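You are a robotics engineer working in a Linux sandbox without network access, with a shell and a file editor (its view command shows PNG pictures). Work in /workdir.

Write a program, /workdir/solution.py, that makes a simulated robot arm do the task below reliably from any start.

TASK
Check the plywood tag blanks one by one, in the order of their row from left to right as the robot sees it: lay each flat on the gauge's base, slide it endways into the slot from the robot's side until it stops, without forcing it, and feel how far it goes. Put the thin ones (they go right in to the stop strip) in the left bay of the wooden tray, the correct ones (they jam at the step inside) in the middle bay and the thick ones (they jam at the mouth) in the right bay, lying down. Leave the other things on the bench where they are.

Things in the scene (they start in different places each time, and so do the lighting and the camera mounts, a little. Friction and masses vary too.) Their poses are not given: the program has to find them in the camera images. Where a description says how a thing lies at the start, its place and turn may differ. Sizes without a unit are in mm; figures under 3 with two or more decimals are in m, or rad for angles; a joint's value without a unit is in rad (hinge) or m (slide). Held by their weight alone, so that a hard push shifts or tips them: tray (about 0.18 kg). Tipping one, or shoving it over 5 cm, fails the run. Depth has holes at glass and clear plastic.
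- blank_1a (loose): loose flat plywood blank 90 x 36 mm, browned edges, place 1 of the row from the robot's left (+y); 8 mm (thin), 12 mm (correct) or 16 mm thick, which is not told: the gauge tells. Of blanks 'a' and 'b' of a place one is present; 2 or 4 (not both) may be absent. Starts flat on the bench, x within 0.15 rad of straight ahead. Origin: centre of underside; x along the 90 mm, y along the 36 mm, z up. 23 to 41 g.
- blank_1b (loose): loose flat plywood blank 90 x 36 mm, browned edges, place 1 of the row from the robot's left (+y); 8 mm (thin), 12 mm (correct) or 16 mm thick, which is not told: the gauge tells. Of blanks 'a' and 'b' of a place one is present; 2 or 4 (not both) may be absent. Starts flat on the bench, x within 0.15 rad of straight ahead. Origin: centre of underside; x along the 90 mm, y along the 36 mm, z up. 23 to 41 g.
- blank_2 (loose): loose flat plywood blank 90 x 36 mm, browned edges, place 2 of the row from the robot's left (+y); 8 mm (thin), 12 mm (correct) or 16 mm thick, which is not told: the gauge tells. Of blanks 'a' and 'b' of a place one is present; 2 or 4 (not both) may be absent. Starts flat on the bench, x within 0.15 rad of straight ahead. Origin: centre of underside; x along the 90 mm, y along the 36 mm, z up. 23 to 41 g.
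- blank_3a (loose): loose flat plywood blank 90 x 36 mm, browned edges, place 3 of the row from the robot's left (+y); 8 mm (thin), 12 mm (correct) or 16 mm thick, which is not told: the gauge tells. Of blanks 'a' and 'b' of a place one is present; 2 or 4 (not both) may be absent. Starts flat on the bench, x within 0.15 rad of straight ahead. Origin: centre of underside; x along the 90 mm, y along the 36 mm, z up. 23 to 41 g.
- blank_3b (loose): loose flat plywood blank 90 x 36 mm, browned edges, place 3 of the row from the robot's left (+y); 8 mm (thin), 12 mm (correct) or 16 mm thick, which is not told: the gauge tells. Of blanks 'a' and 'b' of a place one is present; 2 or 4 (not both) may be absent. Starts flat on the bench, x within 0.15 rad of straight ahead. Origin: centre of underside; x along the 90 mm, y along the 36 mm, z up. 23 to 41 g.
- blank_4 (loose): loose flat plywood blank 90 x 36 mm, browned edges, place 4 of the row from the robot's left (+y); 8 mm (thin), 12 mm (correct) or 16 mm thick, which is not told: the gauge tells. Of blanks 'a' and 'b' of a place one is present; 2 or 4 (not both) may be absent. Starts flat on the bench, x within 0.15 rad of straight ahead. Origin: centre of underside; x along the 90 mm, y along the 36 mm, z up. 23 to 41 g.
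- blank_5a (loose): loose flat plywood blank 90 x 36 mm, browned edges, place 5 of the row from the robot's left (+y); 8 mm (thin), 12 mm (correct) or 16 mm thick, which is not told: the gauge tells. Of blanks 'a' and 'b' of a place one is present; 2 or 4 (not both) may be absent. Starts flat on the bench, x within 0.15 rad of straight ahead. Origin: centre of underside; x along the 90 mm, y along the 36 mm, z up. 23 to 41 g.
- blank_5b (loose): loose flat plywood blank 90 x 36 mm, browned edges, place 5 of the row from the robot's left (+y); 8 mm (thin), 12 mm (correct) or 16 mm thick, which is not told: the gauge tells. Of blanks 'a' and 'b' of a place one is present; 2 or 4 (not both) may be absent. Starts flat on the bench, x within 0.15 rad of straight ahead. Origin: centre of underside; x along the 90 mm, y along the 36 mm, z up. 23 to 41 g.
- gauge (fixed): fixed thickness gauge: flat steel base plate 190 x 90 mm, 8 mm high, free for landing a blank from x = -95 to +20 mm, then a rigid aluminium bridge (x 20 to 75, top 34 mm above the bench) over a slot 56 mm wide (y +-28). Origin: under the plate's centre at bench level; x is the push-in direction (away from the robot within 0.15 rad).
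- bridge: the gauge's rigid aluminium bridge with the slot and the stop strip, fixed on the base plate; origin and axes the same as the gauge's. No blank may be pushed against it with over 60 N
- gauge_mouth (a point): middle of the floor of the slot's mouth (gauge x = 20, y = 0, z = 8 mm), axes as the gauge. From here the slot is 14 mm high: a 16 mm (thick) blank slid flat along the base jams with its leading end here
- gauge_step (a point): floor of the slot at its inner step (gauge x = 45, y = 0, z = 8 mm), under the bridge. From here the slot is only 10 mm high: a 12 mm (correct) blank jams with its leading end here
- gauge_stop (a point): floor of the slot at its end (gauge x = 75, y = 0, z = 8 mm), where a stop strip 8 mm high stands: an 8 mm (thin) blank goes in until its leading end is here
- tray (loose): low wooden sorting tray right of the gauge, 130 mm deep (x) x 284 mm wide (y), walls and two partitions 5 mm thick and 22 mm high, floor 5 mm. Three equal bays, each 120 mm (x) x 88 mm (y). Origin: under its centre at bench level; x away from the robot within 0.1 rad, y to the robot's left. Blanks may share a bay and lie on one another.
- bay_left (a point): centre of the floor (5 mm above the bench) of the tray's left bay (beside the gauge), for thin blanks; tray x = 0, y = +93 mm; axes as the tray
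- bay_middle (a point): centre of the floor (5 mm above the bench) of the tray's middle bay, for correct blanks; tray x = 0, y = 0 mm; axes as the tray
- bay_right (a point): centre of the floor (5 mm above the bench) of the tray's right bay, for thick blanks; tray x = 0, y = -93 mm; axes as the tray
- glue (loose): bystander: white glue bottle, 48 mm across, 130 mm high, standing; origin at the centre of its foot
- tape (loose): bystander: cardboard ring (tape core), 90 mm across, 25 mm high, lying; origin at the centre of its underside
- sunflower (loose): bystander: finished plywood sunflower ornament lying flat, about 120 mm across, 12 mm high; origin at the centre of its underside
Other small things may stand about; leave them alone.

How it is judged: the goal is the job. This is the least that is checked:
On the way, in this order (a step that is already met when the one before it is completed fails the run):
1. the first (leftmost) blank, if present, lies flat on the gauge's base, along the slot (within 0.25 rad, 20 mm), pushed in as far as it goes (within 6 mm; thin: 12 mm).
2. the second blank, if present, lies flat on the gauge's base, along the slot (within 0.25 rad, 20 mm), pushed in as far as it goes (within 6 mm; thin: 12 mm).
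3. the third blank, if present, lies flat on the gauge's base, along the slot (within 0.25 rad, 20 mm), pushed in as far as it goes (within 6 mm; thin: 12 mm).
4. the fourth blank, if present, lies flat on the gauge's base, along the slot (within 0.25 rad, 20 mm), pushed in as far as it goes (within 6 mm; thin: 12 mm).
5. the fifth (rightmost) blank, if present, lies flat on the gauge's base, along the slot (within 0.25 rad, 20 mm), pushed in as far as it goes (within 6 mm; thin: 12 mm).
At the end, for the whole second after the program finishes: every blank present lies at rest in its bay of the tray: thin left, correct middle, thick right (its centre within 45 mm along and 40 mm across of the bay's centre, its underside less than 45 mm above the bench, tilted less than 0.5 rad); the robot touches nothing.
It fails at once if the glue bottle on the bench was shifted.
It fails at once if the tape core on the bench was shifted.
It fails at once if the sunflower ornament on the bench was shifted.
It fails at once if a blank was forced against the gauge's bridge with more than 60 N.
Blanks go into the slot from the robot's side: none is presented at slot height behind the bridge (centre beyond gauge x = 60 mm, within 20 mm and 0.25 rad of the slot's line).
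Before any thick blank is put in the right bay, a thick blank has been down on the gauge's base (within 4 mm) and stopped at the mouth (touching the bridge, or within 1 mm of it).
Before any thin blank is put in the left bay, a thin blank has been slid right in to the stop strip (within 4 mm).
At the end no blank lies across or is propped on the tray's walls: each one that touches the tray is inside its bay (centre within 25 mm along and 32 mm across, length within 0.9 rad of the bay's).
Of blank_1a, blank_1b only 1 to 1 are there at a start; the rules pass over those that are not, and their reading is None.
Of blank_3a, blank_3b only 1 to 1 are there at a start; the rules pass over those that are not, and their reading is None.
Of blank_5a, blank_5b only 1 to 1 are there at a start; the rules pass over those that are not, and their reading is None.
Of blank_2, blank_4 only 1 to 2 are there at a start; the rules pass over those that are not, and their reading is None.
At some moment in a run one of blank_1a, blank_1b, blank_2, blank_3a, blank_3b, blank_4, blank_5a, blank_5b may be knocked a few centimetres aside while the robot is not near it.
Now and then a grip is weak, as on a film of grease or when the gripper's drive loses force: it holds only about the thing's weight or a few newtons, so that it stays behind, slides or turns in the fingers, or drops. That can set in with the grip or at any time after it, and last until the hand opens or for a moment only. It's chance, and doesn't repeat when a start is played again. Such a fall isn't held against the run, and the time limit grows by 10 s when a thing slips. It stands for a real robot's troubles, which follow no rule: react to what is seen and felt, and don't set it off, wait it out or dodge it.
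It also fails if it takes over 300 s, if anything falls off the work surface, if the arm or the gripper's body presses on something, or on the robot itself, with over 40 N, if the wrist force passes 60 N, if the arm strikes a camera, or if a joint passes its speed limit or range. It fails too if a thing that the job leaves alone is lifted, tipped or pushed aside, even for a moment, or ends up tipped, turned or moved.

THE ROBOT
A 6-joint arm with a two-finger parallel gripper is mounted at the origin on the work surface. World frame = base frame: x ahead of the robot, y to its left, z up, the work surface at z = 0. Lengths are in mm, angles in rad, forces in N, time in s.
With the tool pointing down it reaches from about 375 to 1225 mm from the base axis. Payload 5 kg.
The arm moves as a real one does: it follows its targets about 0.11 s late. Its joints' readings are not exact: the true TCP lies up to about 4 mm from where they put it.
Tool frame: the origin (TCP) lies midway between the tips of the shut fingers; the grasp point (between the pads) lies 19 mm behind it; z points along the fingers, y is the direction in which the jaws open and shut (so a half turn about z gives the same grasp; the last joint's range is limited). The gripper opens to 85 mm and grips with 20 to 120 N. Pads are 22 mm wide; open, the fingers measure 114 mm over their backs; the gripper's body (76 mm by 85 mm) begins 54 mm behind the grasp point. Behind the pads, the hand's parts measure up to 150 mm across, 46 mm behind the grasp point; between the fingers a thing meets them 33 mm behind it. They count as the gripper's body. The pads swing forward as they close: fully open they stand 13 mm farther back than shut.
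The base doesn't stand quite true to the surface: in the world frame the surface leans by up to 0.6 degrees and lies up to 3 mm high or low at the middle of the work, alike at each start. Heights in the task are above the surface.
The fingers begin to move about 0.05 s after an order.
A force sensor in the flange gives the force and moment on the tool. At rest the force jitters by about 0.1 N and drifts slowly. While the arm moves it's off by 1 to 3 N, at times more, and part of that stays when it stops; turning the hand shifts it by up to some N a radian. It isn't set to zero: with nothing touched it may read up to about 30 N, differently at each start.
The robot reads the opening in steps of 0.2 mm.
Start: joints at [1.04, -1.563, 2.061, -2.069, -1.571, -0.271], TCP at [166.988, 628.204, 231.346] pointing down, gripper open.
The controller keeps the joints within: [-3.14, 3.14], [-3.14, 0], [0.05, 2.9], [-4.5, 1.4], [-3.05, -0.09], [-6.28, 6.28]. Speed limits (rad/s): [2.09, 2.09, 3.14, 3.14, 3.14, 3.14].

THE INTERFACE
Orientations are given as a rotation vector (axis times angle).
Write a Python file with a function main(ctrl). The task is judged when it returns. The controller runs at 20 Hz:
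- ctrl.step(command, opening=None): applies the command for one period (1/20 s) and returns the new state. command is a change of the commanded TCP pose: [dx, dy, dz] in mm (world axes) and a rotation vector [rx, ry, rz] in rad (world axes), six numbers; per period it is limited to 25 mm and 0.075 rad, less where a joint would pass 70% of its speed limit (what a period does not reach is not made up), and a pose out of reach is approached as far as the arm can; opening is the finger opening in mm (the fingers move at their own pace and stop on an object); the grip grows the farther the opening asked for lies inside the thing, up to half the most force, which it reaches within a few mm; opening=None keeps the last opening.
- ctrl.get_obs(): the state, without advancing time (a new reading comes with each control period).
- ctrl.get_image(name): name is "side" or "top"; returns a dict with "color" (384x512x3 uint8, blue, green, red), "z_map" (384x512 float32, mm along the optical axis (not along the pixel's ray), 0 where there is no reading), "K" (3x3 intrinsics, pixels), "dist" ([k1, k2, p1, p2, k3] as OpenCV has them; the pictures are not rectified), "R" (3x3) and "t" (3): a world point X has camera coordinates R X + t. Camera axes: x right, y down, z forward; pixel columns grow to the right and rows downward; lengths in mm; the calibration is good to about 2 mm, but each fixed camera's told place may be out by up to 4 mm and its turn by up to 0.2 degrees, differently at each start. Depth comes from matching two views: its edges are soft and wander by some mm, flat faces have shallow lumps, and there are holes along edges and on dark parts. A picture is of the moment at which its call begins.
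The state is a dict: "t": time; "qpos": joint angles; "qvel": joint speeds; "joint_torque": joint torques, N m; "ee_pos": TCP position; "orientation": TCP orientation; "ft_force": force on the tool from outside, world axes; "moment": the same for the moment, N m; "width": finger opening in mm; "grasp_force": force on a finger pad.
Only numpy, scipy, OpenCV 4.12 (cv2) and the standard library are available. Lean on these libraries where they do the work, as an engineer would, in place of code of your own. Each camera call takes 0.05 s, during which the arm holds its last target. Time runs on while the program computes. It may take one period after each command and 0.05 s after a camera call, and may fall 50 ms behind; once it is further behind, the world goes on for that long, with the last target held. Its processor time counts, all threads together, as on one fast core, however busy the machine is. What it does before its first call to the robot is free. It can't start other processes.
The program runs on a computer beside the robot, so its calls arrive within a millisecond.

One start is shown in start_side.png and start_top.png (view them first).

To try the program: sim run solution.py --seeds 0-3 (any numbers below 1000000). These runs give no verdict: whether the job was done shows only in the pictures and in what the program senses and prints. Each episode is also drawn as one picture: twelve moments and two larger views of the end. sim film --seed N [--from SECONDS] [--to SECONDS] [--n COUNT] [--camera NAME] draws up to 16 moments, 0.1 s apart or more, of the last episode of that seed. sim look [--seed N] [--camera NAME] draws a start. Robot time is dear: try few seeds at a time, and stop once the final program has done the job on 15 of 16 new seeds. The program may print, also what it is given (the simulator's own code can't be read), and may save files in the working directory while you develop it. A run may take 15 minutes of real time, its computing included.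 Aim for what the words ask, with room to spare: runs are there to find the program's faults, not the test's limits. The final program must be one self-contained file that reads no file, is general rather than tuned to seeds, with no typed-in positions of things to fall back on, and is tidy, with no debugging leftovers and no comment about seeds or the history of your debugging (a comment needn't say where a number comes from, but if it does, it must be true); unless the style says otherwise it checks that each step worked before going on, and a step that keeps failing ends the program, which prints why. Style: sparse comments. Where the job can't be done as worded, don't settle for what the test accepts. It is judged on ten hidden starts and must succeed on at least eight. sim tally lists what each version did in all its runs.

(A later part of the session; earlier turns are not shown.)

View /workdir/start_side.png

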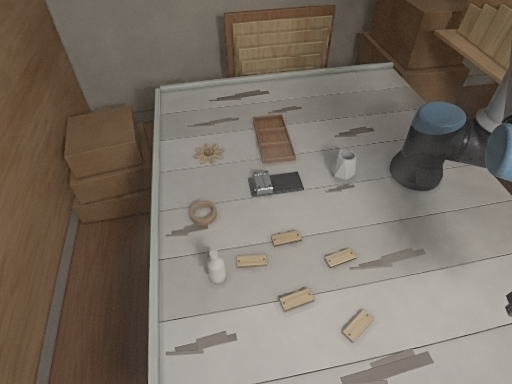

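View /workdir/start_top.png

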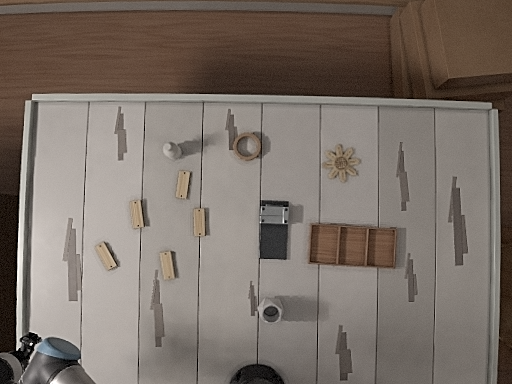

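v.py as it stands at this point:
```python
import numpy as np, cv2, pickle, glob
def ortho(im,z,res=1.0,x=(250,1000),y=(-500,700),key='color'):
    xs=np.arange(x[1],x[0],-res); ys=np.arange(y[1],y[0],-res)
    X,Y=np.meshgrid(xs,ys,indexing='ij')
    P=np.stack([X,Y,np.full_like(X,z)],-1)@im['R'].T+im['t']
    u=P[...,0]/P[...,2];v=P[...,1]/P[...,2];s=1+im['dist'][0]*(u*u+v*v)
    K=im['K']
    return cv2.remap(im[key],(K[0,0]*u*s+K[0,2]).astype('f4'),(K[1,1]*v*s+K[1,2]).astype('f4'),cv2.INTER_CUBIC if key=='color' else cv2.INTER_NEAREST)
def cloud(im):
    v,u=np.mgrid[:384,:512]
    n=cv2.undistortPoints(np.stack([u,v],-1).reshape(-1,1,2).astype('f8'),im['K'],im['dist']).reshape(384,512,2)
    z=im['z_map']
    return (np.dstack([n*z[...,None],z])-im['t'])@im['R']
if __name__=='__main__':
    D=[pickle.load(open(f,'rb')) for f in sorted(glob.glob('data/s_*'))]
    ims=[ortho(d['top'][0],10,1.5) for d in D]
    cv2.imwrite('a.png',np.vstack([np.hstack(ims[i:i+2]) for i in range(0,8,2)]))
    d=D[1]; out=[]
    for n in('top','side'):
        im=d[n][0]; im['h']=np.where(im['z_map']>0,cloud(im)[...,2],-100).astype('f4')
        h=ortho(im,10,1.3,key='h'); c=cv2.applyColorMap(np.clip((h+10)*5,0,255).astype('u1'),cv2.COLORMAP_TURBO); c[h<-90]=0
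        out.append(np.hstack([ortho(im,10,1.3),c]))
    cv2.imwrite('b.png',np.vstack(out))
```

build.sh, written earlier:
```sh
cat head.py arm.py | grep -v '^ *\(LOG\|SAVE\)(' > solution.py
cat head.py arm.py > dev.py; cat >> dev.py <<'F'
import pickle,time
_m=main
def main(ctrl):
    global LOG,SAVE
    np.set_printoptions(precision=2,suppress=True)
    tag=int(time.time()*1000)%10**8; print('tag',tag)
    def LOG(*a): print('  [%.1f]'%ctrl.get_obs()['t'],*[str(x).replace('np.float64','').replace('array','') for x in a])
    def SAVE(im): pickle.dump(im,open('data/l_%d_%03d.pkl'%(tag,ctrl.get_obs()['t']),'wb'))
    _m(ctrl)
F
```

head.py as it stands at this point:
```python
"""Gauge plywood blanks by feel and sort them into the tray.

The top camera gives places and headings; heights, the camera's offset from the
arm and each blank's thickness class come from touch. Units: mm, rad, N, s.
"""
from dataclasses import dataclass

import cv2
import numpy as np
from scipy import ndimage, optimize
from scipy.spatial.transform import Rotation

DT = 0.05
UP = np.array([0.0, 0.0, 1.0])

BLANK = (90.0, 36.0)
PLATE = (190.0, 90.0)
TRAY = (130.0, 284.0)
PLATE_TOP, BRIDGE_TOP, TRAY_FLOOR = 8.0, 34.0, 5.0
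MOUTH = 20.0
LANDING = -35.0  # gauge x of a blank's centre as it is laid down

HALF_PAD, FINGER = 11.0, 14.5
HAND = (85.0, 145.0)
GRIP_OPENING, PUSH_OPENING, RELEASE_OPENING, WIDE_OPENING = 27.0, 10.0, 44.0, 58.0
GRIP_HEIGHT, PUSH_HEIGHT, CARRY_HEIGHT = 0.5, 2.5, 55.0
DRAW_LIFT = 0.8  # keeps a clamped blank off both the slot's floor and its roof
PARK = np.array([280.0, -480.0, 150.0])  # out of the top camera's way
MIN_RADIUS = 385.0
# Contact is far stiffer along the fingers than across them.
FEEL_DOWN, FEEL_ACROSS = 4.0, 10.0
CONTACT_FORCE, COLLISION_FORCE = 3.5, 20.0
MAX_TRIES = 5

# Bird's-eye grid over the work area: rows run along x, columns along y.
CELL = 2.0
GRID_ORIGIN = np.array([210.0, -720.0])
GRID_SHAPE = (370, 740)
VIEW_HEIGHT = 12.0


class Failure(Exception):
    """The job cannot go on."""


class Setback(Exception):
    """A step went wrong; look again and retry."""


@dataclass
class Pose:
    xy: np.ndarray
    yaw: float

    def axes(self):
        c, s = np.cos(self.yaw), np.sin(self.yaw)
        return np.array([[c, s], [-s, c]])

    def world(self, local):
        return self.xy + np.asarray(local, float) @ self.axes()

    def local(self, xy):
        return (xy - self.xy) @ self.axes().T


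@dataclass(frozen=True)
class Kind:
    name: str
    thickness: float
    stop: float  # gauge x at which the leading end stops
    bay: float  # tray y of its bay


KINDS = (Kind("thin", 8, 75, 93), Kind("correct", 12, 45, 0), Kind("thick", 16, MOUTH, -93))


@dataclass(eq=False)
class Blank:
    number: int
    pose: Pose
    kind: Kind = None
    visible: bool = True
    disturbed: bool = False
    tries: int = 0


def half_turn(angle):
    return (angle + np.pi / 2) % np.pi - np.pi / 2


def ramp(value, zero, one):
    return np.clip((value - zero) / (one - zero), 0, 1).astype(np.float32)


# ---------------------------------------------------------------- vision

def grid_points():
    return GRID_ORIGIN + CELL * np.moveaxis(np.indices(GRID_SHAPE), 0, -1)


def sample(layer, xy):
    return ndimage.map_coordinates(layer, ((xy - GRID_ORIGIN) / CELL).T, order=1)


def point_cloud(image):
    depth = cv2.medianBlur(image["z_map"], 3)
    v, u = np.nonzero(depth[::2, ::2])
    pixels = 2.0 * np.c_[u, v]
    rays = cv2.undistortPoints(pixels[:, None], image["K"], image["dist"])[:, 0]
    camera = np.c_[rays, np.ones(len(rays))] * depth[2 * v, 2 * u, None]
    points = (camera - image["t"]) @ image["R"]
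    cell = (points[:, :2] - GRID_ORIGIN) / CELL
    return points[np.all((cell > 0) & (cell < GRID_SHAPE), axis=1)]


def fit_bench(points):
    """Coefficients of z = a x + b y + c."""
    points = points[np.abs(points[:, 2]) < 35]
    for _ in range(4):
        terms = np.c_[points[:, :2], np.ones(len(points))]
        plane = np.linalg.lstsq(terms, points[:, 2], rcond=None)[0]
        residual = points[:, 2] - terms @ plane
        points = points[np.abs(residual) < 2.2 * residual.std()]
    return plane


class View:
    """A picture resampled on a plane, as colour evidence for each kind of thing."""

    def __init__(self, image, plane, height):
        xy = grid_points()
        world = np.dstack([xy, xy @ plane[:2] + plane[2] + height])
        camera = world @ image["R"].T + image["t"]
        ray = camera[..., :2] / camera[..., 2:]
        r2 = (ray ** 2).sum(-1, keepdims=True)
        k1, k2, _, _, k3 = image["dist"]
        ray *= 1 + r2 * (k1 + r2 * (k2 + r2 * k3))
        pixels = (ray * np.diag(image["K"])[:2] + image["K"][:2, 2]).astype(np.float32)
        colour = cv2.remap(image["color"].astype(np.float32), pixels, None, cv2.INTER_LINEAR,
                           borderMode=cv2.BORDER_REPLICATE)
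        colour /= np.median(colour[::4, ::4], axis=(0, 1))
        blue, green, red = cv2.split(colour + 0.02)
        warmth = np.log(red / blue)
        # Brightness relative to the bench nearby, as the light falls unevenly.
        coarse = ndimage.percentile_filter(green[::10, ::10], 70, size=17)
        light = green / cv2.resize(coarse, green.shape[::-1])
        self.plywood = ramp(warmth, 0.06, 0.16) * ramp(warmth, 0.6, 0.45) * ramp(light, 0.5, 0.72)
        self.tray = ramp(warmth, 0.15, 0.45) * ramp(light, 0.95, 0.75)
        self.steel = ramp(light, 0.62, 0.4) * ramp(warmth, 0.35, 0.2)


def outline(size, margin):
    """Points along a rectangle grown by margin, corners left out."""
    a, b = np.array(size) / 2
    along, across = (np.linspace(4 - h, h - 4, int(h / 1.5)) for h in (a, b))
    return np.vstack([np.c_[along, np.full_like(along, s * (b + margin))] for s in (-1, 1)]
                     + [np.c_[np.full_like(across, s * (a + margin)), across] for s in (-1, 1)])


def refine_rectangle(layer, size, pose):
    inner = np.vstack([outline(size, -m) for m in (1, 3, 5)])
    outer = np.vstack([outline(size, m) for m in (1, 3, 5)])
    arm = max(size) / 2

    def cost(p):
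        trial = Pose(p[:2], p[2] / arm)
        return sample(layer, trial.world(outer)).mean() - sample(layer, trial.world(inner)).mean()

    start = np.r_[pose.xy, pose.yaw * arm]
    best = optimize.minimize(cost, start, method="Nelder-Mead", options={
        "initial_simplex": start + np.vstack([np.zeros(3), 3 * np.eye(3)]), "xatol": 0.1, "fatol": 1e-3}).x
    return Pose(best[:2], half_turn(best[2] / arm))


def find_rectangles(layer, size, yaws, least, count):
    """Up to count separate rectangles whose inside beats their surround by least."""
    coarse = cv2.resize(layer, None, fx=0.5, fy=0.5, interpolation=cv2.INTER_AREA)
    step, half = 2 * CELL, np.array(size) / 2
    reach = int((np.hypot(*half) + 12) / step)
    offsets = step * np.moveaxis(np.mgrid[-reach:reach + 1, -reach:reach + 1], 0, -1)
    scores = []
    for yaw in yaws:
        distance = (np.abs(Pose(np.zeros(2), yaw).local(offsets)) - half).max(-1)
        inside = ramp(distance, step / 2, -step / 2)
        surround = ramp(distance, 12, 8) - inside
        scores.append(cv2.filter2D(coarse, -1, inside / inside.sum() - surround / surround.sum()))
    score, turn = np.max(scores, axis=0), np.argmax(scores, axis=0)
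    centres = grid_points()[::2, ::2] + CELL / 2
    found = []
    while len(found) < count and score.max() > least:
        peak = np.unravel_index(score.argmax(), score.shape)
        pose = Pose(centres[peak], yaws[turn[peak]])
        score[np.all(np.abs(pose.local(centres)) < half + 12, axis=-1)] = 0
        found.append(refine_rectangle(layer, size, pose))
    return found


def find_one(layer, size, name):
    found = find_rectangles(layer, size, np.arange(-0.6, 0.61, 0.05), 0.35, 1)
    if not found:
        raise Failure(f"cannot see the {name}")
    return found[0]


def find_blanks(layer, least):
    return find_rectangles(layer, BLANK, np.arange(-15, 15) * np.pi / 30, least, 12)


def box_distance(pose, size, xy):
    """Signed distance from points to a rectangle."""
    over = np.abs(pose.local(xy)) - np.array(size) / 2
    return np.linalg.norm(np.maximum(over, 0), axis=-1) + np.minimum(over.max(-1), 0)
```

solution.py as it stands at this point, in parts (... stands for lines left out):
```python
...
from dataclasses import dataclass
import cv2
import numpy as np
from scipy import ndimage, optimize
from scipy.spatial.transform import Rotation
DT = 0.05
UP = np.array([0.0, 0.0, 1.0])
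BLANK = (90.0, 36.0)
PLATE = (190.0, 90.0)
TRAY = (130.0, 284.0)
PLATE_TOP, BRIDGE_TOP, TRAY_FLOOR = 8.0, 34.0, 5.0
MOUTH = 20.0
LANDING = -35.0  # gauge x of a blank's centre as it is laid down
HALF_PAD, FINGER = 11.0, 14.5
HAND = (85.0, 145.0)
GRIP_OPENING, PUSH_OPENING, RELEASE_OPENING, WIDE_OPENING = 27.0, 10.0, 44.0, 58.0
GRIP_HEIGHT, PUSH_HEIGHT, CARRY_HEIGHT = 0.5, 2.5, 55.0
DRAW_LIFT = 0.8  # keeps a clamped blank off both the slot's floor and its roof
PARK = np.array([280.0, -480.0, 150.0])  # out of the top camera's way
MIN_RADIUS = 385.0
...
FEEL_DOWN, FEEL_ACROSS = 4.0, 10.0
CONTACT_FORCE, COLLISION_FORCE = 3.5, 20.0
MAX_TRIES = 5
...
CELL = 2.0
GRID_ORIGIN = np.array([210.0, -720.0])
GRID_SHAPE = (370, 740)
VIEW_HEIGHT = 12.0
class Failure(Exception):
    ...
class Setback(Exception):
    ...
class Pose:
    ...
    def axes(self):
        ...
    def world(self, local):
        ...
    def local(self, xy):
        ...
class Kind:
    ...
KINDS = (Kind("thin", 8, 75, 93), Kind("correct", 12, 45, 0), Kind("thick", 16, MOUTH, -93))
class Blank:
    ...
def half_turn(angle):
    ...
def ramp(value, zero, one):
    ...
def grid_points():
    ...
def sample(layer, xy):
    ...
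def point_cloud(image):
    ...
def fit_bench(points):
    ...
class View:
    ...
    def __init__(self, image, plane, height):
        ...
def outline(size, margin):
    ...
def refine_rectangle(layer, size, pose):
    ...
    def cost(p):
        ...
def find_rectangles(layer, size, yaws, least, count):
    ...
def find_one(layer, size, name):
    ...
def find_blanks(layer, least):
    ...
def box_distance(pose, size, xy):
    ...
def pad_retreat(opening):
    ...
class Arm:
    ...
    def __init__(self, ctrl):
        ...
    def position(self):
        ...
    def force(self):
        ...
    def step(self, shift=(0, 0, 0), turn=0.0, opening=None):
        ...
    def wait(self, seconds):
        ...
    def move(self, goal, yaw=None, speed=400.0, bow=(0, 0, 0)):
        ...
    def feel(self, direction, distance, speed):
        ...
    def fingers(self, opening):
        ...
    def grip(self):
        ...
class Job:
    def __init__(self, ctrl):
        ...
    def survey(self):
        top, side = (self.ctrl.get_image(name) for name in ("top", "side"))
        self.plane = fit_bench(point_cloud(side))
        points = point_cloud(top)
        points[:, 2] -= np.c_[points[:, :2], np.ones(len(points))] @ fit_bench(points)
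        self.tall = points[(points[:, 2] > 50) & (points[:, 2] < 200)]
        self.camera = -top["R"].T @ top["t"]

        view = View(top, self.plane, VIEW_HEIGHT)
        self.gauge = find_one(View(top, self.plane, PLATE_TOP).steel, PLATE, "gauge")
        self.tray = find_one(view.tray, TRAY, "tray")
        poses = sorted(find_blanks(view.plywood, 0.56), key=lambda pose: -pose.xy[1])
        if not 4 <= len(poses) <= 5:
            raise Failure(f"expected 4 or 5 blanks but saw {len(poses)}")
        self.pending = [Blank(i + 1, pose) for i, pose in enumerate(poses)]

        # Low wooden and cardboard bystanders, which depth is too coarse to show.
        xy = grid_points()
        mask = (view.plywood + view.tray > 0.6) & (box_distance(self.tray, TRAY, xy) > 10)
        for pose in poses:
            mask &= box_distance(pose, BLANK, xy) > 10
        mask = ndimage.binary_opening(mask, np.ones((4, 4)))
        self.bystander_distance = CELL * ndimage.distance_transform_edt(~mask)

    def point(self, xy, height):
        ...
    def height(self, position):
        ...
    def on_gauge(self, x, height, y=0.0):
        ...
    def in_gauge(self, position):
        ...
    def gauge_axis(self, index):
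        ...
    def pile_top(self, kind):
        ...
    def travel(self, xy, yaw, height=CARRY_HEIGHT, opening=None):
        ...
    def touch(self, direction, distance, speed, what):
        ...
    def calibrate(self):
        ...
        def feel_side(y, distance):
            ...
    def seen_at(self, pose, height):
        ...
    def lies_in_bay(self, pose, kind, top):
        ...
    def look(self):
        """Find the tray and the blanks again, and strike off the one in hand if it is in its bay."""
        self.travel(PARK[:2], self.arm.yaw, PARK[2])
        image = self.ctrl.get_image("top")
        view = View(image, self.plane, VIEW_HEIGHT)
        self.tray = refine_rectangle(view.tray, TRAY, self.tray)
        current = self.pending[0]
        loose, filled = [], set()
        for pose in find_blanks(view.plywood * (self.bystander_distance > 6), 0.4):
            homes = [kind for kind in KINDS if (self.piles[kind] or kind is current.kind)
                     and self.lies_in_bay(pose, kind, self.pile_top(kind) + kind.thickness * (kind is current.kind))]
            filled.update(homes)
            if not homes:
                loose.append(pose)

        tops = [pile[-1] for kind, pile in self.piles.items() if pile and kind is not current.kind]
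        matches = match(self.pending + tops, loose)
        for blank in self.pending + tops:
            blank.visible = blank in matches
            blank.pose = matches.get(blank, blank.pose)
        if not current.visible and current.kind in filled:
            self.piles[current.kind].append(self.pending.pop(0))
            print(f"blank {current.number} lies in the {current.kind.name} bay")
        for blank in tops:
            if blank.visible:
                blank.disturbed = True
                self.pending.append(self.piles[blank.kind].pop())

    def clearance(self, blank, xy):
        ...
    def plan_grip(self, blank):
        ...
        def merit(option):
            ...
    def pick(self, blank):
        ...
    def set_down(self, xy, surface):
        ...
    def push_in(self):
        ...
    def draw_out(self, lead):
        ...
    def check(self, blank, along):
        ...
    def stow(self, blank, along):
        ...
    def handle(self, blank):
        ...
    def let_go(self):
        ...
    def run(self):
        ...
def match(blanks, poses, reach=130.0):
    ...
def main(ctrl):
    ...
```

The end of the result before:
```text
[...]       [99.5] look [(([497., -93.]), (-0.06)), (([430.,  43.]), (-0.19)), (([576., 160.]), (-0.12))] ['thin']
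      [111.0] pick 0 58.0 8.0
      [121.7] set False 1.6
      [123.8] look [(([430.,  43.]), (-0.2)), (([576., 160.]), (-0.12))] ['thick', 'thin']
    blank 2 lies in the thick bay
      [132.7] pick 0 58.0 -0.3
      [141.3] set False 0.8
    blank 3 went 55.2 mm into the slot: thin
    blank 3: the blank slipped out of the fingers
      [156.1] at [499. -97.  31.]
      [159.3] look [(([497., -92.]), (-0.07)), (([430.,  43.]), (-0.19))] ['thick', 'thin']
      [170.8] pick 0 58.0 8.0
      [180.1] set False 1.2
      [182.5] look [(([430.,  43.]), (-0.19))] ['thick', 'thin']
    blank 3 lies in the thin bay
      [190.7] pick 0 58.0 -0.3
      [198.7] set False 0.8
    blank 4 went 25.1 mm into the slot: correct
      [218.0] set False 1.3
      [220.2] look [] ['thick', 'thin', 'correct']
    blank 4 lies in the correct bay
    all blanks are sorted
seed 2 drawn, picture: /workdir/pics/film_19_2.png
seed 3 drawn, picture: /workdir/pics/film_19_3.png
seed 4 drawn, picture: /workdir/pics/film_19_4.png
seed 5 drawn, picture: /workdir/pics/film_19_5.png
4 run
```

```bash
cd /workdir; cat > t4.py <<'E'
from head import *
import pickle,glob
from v import ortho
fs=sorted(glob.glob('data/s_*'))
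for f in fs+['data/'+x for x in []]:
    d=pickle.load(open(f,'rb')); im=d['top'][0]; v=View(im,np.array([.007,.001,-5]),12)
    o=ortho(im,12,2,(210,950),(-720,760))[::-1,::-1].astype('f4'); o/=np.median(o,axis=(0,1)); o+=.02
    w=np.log(o[...,2]/o[...,0]); g=o[...,1]; L=g/cv2.resize(ndimage.percentile_filter(g[::10,::10],70,size=17),g.shape[::-1])
    pts=np.vstack([outline(BLANK,-m) for m in(4,8,13)])
    print([(round(float(sample(w,b.world(pts)).mean()),2),round(float(sample(L,b.world(pts)).mean()),2)) for b in find_blanks(v.plywood,.5)],end=' ')
    t=find_one(v.tray,TRAY,''); p=t.world(np.vstack([outline(TRAY,-m) for m in(10,20,30,40,50)]))
    print('tray',np.percentile(sample(w,p),[5,50]).round(2),np.percentile(sample(L,p),[50,95]).round(2),end=' ')
    g_=find_one(v.steel,PLATE,''); p=g_.world(np.random.uniform(-35,35,(200,2))-[40,0]); print('plate',np.percentile(sample(L,p),[50,95]).round(2))
E
python3 t4.py
```

```text
[(0.2, 0.91), (0.25, 0.85), (0.2, 0.95), (0.19, 0.99), (0.19, 0.98)] tray [0.44 0.55] [0.49 0.61] plate [0.32 0.37]
[(0.19, 0.89), (0.19, 0.93), (0.22, 0.85), (0.19, 0.92), (0.16, 0.9)] tray [0.4 0.5] [0.52 0.62] plate [0.42 0.45]
[(0.24, 0.83), (0.19, 0.95), (0.19, 0.91), (0.24, 0.86)] tray [0.4  0.49] [0.5  0.59] plate [0.41 0.44]
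[(0.22, 0.87), (0.18, 0.93), (0.2, 0.89), (0.21, 0.89)] tray [0.33 0.41] [0.51 0.6 ] plate [0.38 0.41]
[(0.21, 0.72), (0.23, 0.77), (0.19, 0.8), (0.21, 0.67)] tray [0.34 0.41] [0.54 0.61] plate [0.41 0.44]
[(0.21, 0.86), (0.24, 0.88), (0.21, 0.93), (0.2, 0.92)] tray [0.33 0.43] [0.5  0.61] plate [0.32 0.36]
[(0.21, 0.85), (0.22, 0.89), (0.23, 0.87), (0.22, 0.89)] tray [0.38 0.47] [0.5  0.59] plate [0.27 0.31]
[(0.2, 0.95), (0.18, 0.93), (0.23, 0.9), (0.21, 0.95), (0.17, 1.02)] tray [0.38 0.47] [0.55 0.64] plate [0.38 0.42]
```

```bash
cd /workdir; python3 - <<'E'
s=open('head.py').read()
def R(a,b):
    global s
    assert s.count(a)==1,a
    s=s.replace(a,b)
R('''        self.plywood = ramp(warmth, 0.06, 0.16) * ramp(warmth, 0.6, 0.45) * ramp(light, 0.5, 0.72)
''','''        lit = ramp(warmth, 0.06, 0.15) * ramp(warmth, 0.6, 0.45) * ramp(light, 0.55, 0.72)
        shaded = ramp(warmth, 0.11, 0.17) * ramp(warmth, 0.38, 0.3) * ramp(light, 0.3, 0.45)
        self.plywood = np.maximum(lit, shaded)
''')
R("0.05), 0.35, 1)","0.05), 0.22, 1)")
open('head.py','w').write(s)
E
cat > t5.py <<'E'
from head import *
import pickle,glob
pl=np.array([.007,.001,-5]); T=(.3,.4,.45,.5,.56,.65,.7,.75); out=[]
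for f in sorted(glob.glob('data/s_*'))+sorted(glob.glob('data/l_225*'))[4::5]:
    d=pickle.load(open(f,'rb')); im=d['top'][0] if 'top' in d else d
    v=View(im,pl,12); r=[len(find_blanks(v.plywood,t)) for t in T]
    yy,xx=np.mgrid[:384,:512]; sh=1-.42*np.clip(np.sin(xx/11+yy/40)*3,0,1)
    im2=dict(im,color=(im['color']*sh[...,None]).astype('u1')); v2=View(im2,pl,12)
    print(r,[len(find_blanks(v2.plywood,t)) for t in T]); out.append(np.hstack([v.plywood,v2.plywood])[::-1,::-1])
cv2.imwrite('a.png',(np.vstack([out[4],out[-1],out[-3]])*255).astype('u1'))
E
python3 t5.py
```

View /workdir/a.png

```text
[12, 10, 5, 5, 5, 5, 5, 3] [9, 8, 5, 5, 5, 5, 5, 4]
[11, 9, 6, 5, 5, 5, 5, 3] [12, 7, 5, 5, 5, 4, 4, 2]
[11, 9, 4, 4, 4, 4, 3, 3] [12, 7, 5, 4, 4, 4, 4, 4]
[11, 9, 4, 4, 4, 4, 4, 0] [12, 8, 6, 6, 4, 4, 4, 3]
[11, 6, 4, 4, 4, 4, 4, 3] [12, 6, 4, 4, 3, 3, 3, 2]
[11, 8, 5, 4, 4, 4, 3, 1] [10, 9, 6, 4, 4, 4, 3, 3]
[10, 8, 4, 4, 4, 4, 4, 2] [9, 7, 5, 5, 4, 4, 4, 4]
[12, 9, 5, 5, 5, 5, 4, 1] [11, 7, 6, 5, 5, 5, 4, 3]
[10, 8, 4, 4, 4, 4, 3, 2] [8, 7, 4, 4, 4, 4, 4, 4]
[10, 9, 4, 4, 4, 4, 4, 4] [10, 8, 5, 4, 4, 4, 4, 3]
[11, 8, 4, 4, 4, 4, 4, 0] [12, 8, 6, 5, 5, 4, 4, 3]
[11, 10, 5, 5, 5, 5, 5, 2] [9, 8, 5, 5, 5, 5, 5, 5]
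[10, 8, 3, 3, 3, 3, 3, 3] [8, 6, 3, 3, 3, 3, 3, 3]
```

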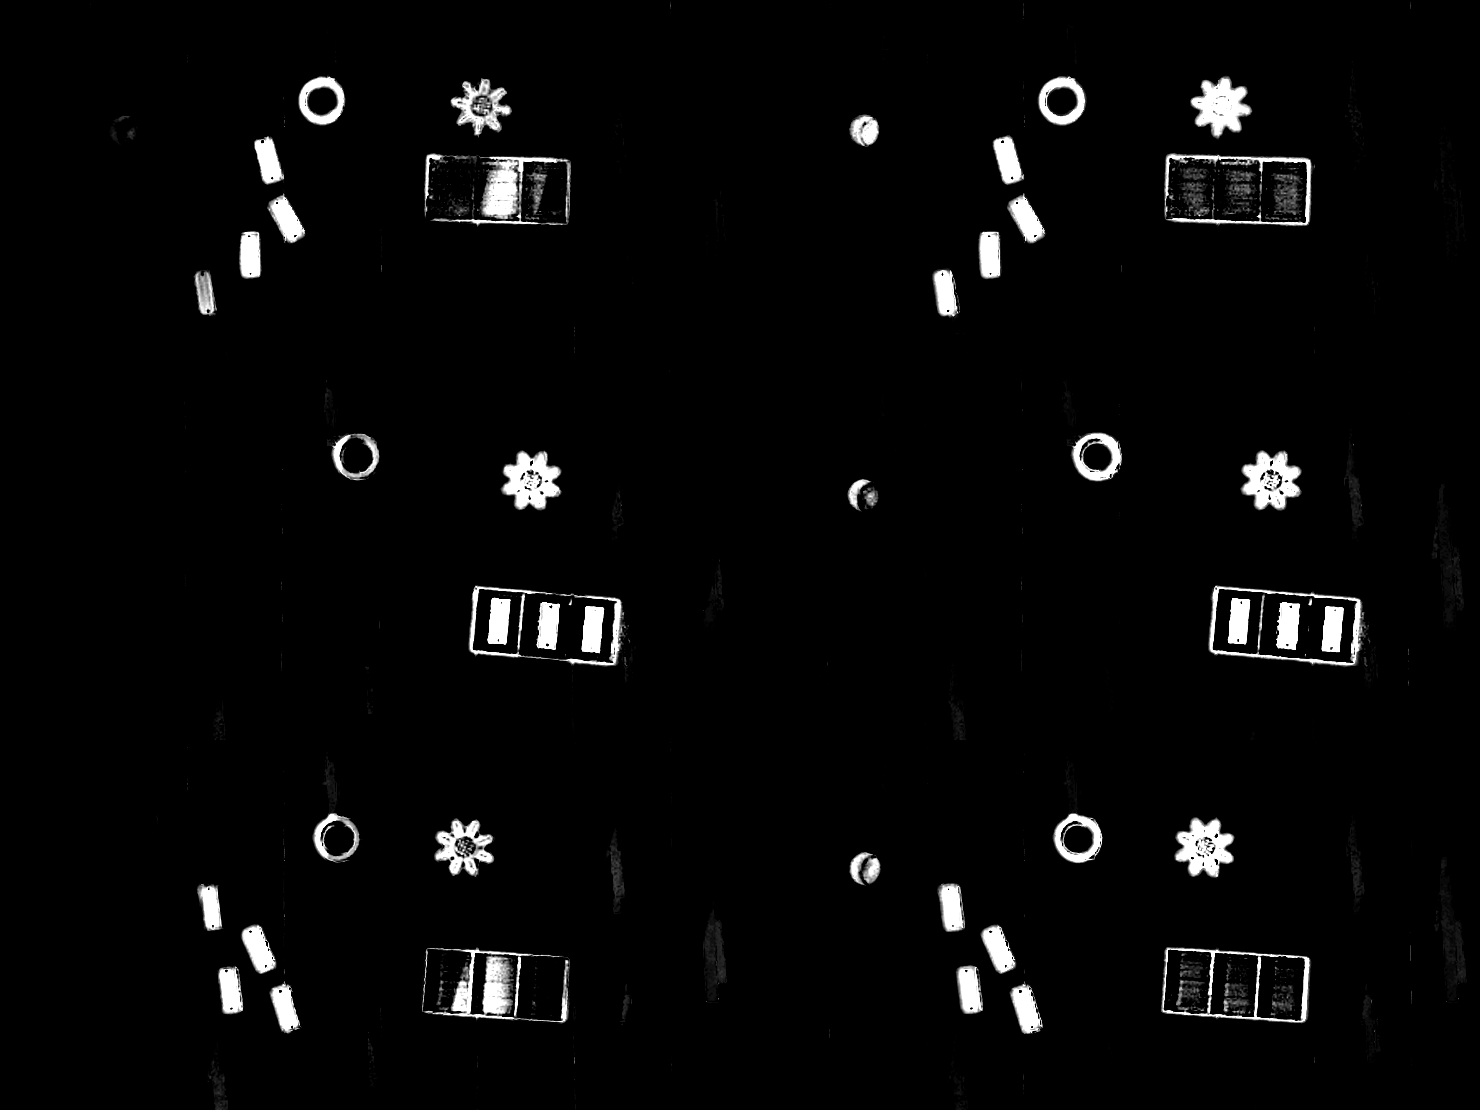

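```bash
cd /workdir; python3 - <<'E'
s=open('head.py').read()
def R(a,b):
    global s
    assert s.count(a)==1,a
    s=s.replace(a,b)
R("        lit = ramp","        self.lit = ramp")
R("        shaded = ramp","        self.shaded = ramp")
R("        self.plywood = np.maximum(lit, shaded)\n","")
R('''ramp(warmth, 0.35, 0.2)
''','''ramp(warmth, 0.35, 0.2)

    def plywood(self, tray):
        """Shaded plywood looks much like the tray's wood, so it counts only outside the tray."""
        return np.maximum(self.lit, self.shaded * (box_distance(tray, TRAY, grid_points()) > 4))
''')
open('head.py','w').write(s)
s=open('arm.py').read()
R('''        poses = sorted(find_blanks(view.plywood, 0.56), key''','''        xy = grid_points()
        off_tray = box_distance(self.tray, TRAY, xy) > 10
        plywood = view.plywood(self.tray) * off_tray
        poses = sorted(find_blanks(plywood, 0.56), key''')
R('''        xy = grid_points()
        mask = (view.plywood + view.tray > 0.6) & (box_distance(self.tray, TRAY, xy) > 10)
''','''        mask = (plywood + view.tray > 0.6) & off_tray
''')
R("find_blanks(view.plywood * (","find_blanks(view.plywood(self.tray) * (")
open('arm.py','w').write(s)
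E
cat >> build.sh <<'E'
cp dev.py drop.py; cat >> drop.py <<'F'
_step=Arm.step; _init=Job.__init__; J=[]; done=set()
def init(self,c): J.append(self); _init(self,c)
Job.__init__=init
def step(self,shift=(0,0,0),turn=0.0,opening=None):
    j=J[0]
    if self.holding and j.height(self.position)>40:
        b=j.pending[0]; xy=self.position[:2]-j.offset; g=j.gauge.local(xy); t=j.tray.local(xy)
        plan={1:b.kind is None and g[1]<55, 2:b.kind is not None and t[1]<165, 3:b.kind is not None and abs(t[1]-b.kind.bay)<2 and -75<t[0]<-20 and np.dot(shift[:2],j.tray.axes()[0])>2,
              4:b.kind is not None and abs(t[1]-b.kind.bay)<25}
        if plan.get(b.number) and b.number not in done:
            done.add(b.number); LOG('INJECT',g,t)
            for o in (50,50,50,27): _step(self,shift,turn,o)
            return
    _step(self,shift,turn,opening)
Arm.step=step
F
E
sh build.sh; sim run drop.py --seeds 3,5,6 || sim run drop.py --seeds 5-7
```

```text
seed 3: ran (246.72 s, 1.57 s of it while the program computed)
  peaks (forces smoothed over 0.04 s; joint_speed as a share of its limit): {'wrist_N': 21.62, 'joint_speed': 0.51}
  printed:
    tag 22775321
      [18.6] calib [0.94 4.52] 3.817524055542126 114.1334410808216 [528.     8.09] [ 458.74 -234.33] 119.16323623287293
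      [21.9] look [(([613., 336.]), (0.1)), (([449., 301.]), (0.14)), (([529., 242.]), (0.41)), (([409., 188.]), (0.24))] []
      [31.0] pick 0 58.0 1.3
      [34.1] INJECT [-16.95  48.92] [ 32.86 294.29]
    blank 1: the blank slipped out of the fingers
      [34.5] at [494.  13.  55.]
      [38.1] look [(([497.,  34.]), (0.11)), (([530., 243.]), (0.44)), (([450., 303.]), (0.06)), (([387., 257.]), (0.19))] []
      [50.1] pick 0 58.0 8.1
      [57.4] set False 0.7
    blank 1 went 24.9 mm into the slot: correct
      [76.9] set False 0.0
      [79.4] look [(([529., 243.]), (0.41)), (([450., 303.]), (0.06)), (([387., 257.]), (0.19))] ['correct']
    blank 1 lies in the correct bay
      [88.6] pick 0 58.0 1.0
      [97.4] set False 0.7
    blank 2 went 24.9 mm into the slot: correct
      [108.8] INJECT [-110.67  -75.86] [-52.25 163.44]
    blank 2: the blank slipped out of the fingers
      [109.2] at [ 366. -116.  109.]
      [111.8] look [(([387., 257.]), (0.2)), (([366., -99.]), (-0.05)), (([530., 243.]), (0.42))] ['correct']
      [125.6] pick 0 58.0 -0.4
      [134.8] set False -0.4
      [137.3] look [(([387., 257.]), (0.2)), (([529., 242.]), (0.41))] ['correct']
    blank 2 lies in the correct bay
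      [146.1] pick 0 58.0 0.9
      [154.5] set False 0.9
    blank 3 went 54.9 mm into the slot: thin
      [171.6] INJECT [-121.99 -147.5 ] [-58.83  91.19]
    blank 3: the blank slipped out of the fingers
      [171.9] at [ 477. -138.  131.]
      [174.7] look [(([387., 257.]), (0.2))] ['correct', 'thin']
    blank 3 lies in the thin bay
      [183.7] pick 0 58.0 0.9
      [192.4] set False 0.7
    blank 4 went -0.2 mm into the slot: thick
      [202.3] INJECT [-187.88 -308.47] [-113.53  -73.79]
    blank 4: the blank slipped out of the fingers
      [202.7] at [ 337. -324.  109.]
      [204.8] look [(([ 342., -304.]), (-0.13))] ['correct', 'thin']
      [217.8] pick 0 58.0 -0.9
    blank 4: the blank slipped out of the fingers
      [218.8] at [ 343. -299.   21.]
      [221.3] look [(([ 343., -296.]), (-0.1))] ['correct', 'thin']
      [234.4] pick 0 58.0 -0.9
      [242.9] set False -0.2
      [245.4] look [] ['correct', 'thin', 'thick']
    blank 4 lies in the thick bay
    all blanks are sorted
seed 5: ran (254.5 s, 1.5 s of it while the program computed)
  peaks (forces smoothed over 0.04 s; joint_speed as a share of its limit): {'wrist_N': 22.7, 'joint_speed': 0.51}
  printed:
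    tag 22775345
      [20.3] calib [ 2.9  -3.08] 2.659523218882164 113.73813552717652 [531.35 -95.67] [ 406.65 -356.14] 186.12131370104825
      [23.2] look [(([456., 536.]), (-0.03)), (([575., 158.]), (-0.12)), (([413.,  81.]), (-0.2)), (([597., 323.]), (-0.36))] []
      [33.4] pick 0 58.0 -0.5
      [38.1] INJECT [-42.04  53.47] [ 56.13 324.3 ]
    blank 1: the blank slipped out of the fingers
      [38.5] at [498. -84.  54.]
      [41.7] look [(([495., -53.]), (-0.05)), (([575., 157.]), (-0.11)), (([413.,  81.]), (-0.19)), (([597., 323.]), (-0.36))] []
      [53.4] pick 0 58.0 7.9
      [61.3] set False -1.1
    blank 1 went 55.2 mm into the slot: thin
      [84.4] set False 1.1
      [86.9] look [(([575., 157.]), (-0.12)), (([429.,  42.]), (-0.19)), (([598., 323.]), (-0.37))] ['thin']
    blank 1 lies in the thin bay
      [96.4] pick 0 58.0 -0.3
      [106.0] set False 0.9
    blank 2 went -0.1 mm into the slot: thick
      [114.3] INJECT [-161.78 -108.2 ] [-58.8  159.09]
    blank 2: the blank slipped out of the fingers
      [114.6] at [ 310. -237.   52.]
      [117.2] look [(([575., 157.]), (-0.11)), (([429.,  42.]), (-0.19)), (([ 319., -216.]), (0.09))] ['thin']
      [130.1] pick 0 58.0 0.1
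      [139.5] set False 0.8
      [141.6] look [(([575., 157.]), (-0.12)), (([429.,  42.]), (-0.19))] ['thick', 'thin']
    blank 2 lies in the thick bay
      [150.5] pick 0 58.0 -0.3
      [158.2] set False 4.4
    blank 3 went 55.2 mm into the slot: thin
      [175.4] INJECT [-173.77 -173.81] [-69.22  92.82]
    blank 3: the blank slipped out of the fingers
      [175.8] at [ 423. -268.   53.]
      [178.4] look [(([429.,  42.]), (-0.19)), (([ 381., -261.]), (-0.08))] ['thick', 'thin']
      [187.9] pick 0 48 12.8
      [196.4] set False -0.2
      [198.9] look [(([429.,  42.]), (-0.19))] ['thick', 'thin']
    blank 3 lies in the thin bay
      [207.2] pick 0 58.0 -0.3
      [215.1] set False 0.8
    blank 4 went 25.1 mm into the slot: correct
      [227.8] INJECT [-221.32 -245.55] [-114.41   20.01]
    blank 4: the blank slipped out of the fingers
      [228.2] at [ 293. -359.   52.]
      [230.4] look [(([ 294., -346.]), (0.03))] ['thick', 'thin']
      [243.0] pick 0 58.0 0.5
      [250.9] set False 1.5
      [253.2] look [] ['correct', 'thick', 'thin']
    blank 4 lies in the correct bay
    all blanks are sorted
seed 6: ran (133.4 s, 1.25 s of it while the program computed)
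  peaks (forces smoothed over 0.04 s; joint_speed as a share of its limit): {'wrist_N': 18.91, 'joint_speed': 0.5}
  printed:
    tag 22775262
      [19.0] calib [2.71 1.16] 5.263637142741494 113.82400331573155 [596.88   3.46] [ 569.97 -236.51] 116.87349036992394
      [22.4] look [(([378., 413.]), (0.15)), (([440., 258.]), (0.03)), (([629., 224.]), (0.27)), (([511., 185.]), (0.48)), (([ 566., -327.]), (0.0)), (([ 539., -240.]), (1.57))] []
      [32.0] pick 0 58.0 0.7
      [35.7] INJECT [-59.83  50.22] [-42.9 294. ]
    blank 1: the blank slipped out of the fingers
      [36.0] at [562.  13.  55.]
      [39.7] look [(([552.,  35.]), (0.0)), (([440., 258.]), (0.03)), (([629., 224.]), (0.27)), (([511., 185.]), (0.48)), (([ 566., -327.]), (0.0)), (([ 539., -240.]), (1.56))] []
      [51.8] pick 0 58.0 8.1
      [59.6] set False -0.9
    blank 1 went 55.2 mm into the slot: thin
    blank 1: the blank slipped out of the fingers
      [74.3] at [565.   6.  31.]
      [78.0] look [(([440., 258.]), (0.03)), (([629., 224.]), (0.27)), (([511., 185.]), (0.49)), (([558.,   7.]), (0.05)), (([ 565., -327.]), (-0.02)), (([ 539., -240.]), (-1.57))] []
      [90.0] pick 0 58.0 8.1
      [99.0] set False 1.0
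      [102.1] look [(([440., 258.]), (0.03)), (([629., 224.]), (0.27)), (([511., 185.]), (0.48)), (([ 566., -327.]), (0.0)), (([ 539., -240.]), (1.57))] ['thin']
      [112.3] pick 0 44.0 15.3
      [112.9] grip 27.1 0
    blank 1: the fingers closed to 27 mm, not on the blank
      [112.9] at [ 542. -239.   15.]
      [115.9] look [(([440., 258.]), (0.03)), (([629., 223.]), (0.28)), (([511., 185.]), (0.49)), (([ 566., -327.]), (0.0))] ['thin']
      [128.6] pick 0 44.0 5.2
      [129.2] grip 27.1 0
    blank 1: the fingers closed to 27 mm, not on the blank
      [129.2] at [ 569. -326.    5.]
      [132.1] look [(([440., 258.]), (0.02)), (([629., 224.]), (0.27)), (([511., 185.]), (0.49)), (([ 566., -327.]), (0.0))] ['thin']
    stopped: blank 1 is still not in its bay after 5 tries
seed 3 drawn, picture: /workdir/pics/film_22_3.png
seed 5 drawn, picture: /workdir/pics/film_22_5.png
seed 6 drawn, picture: /workdir/pics/film_22_6.png
3 run
```

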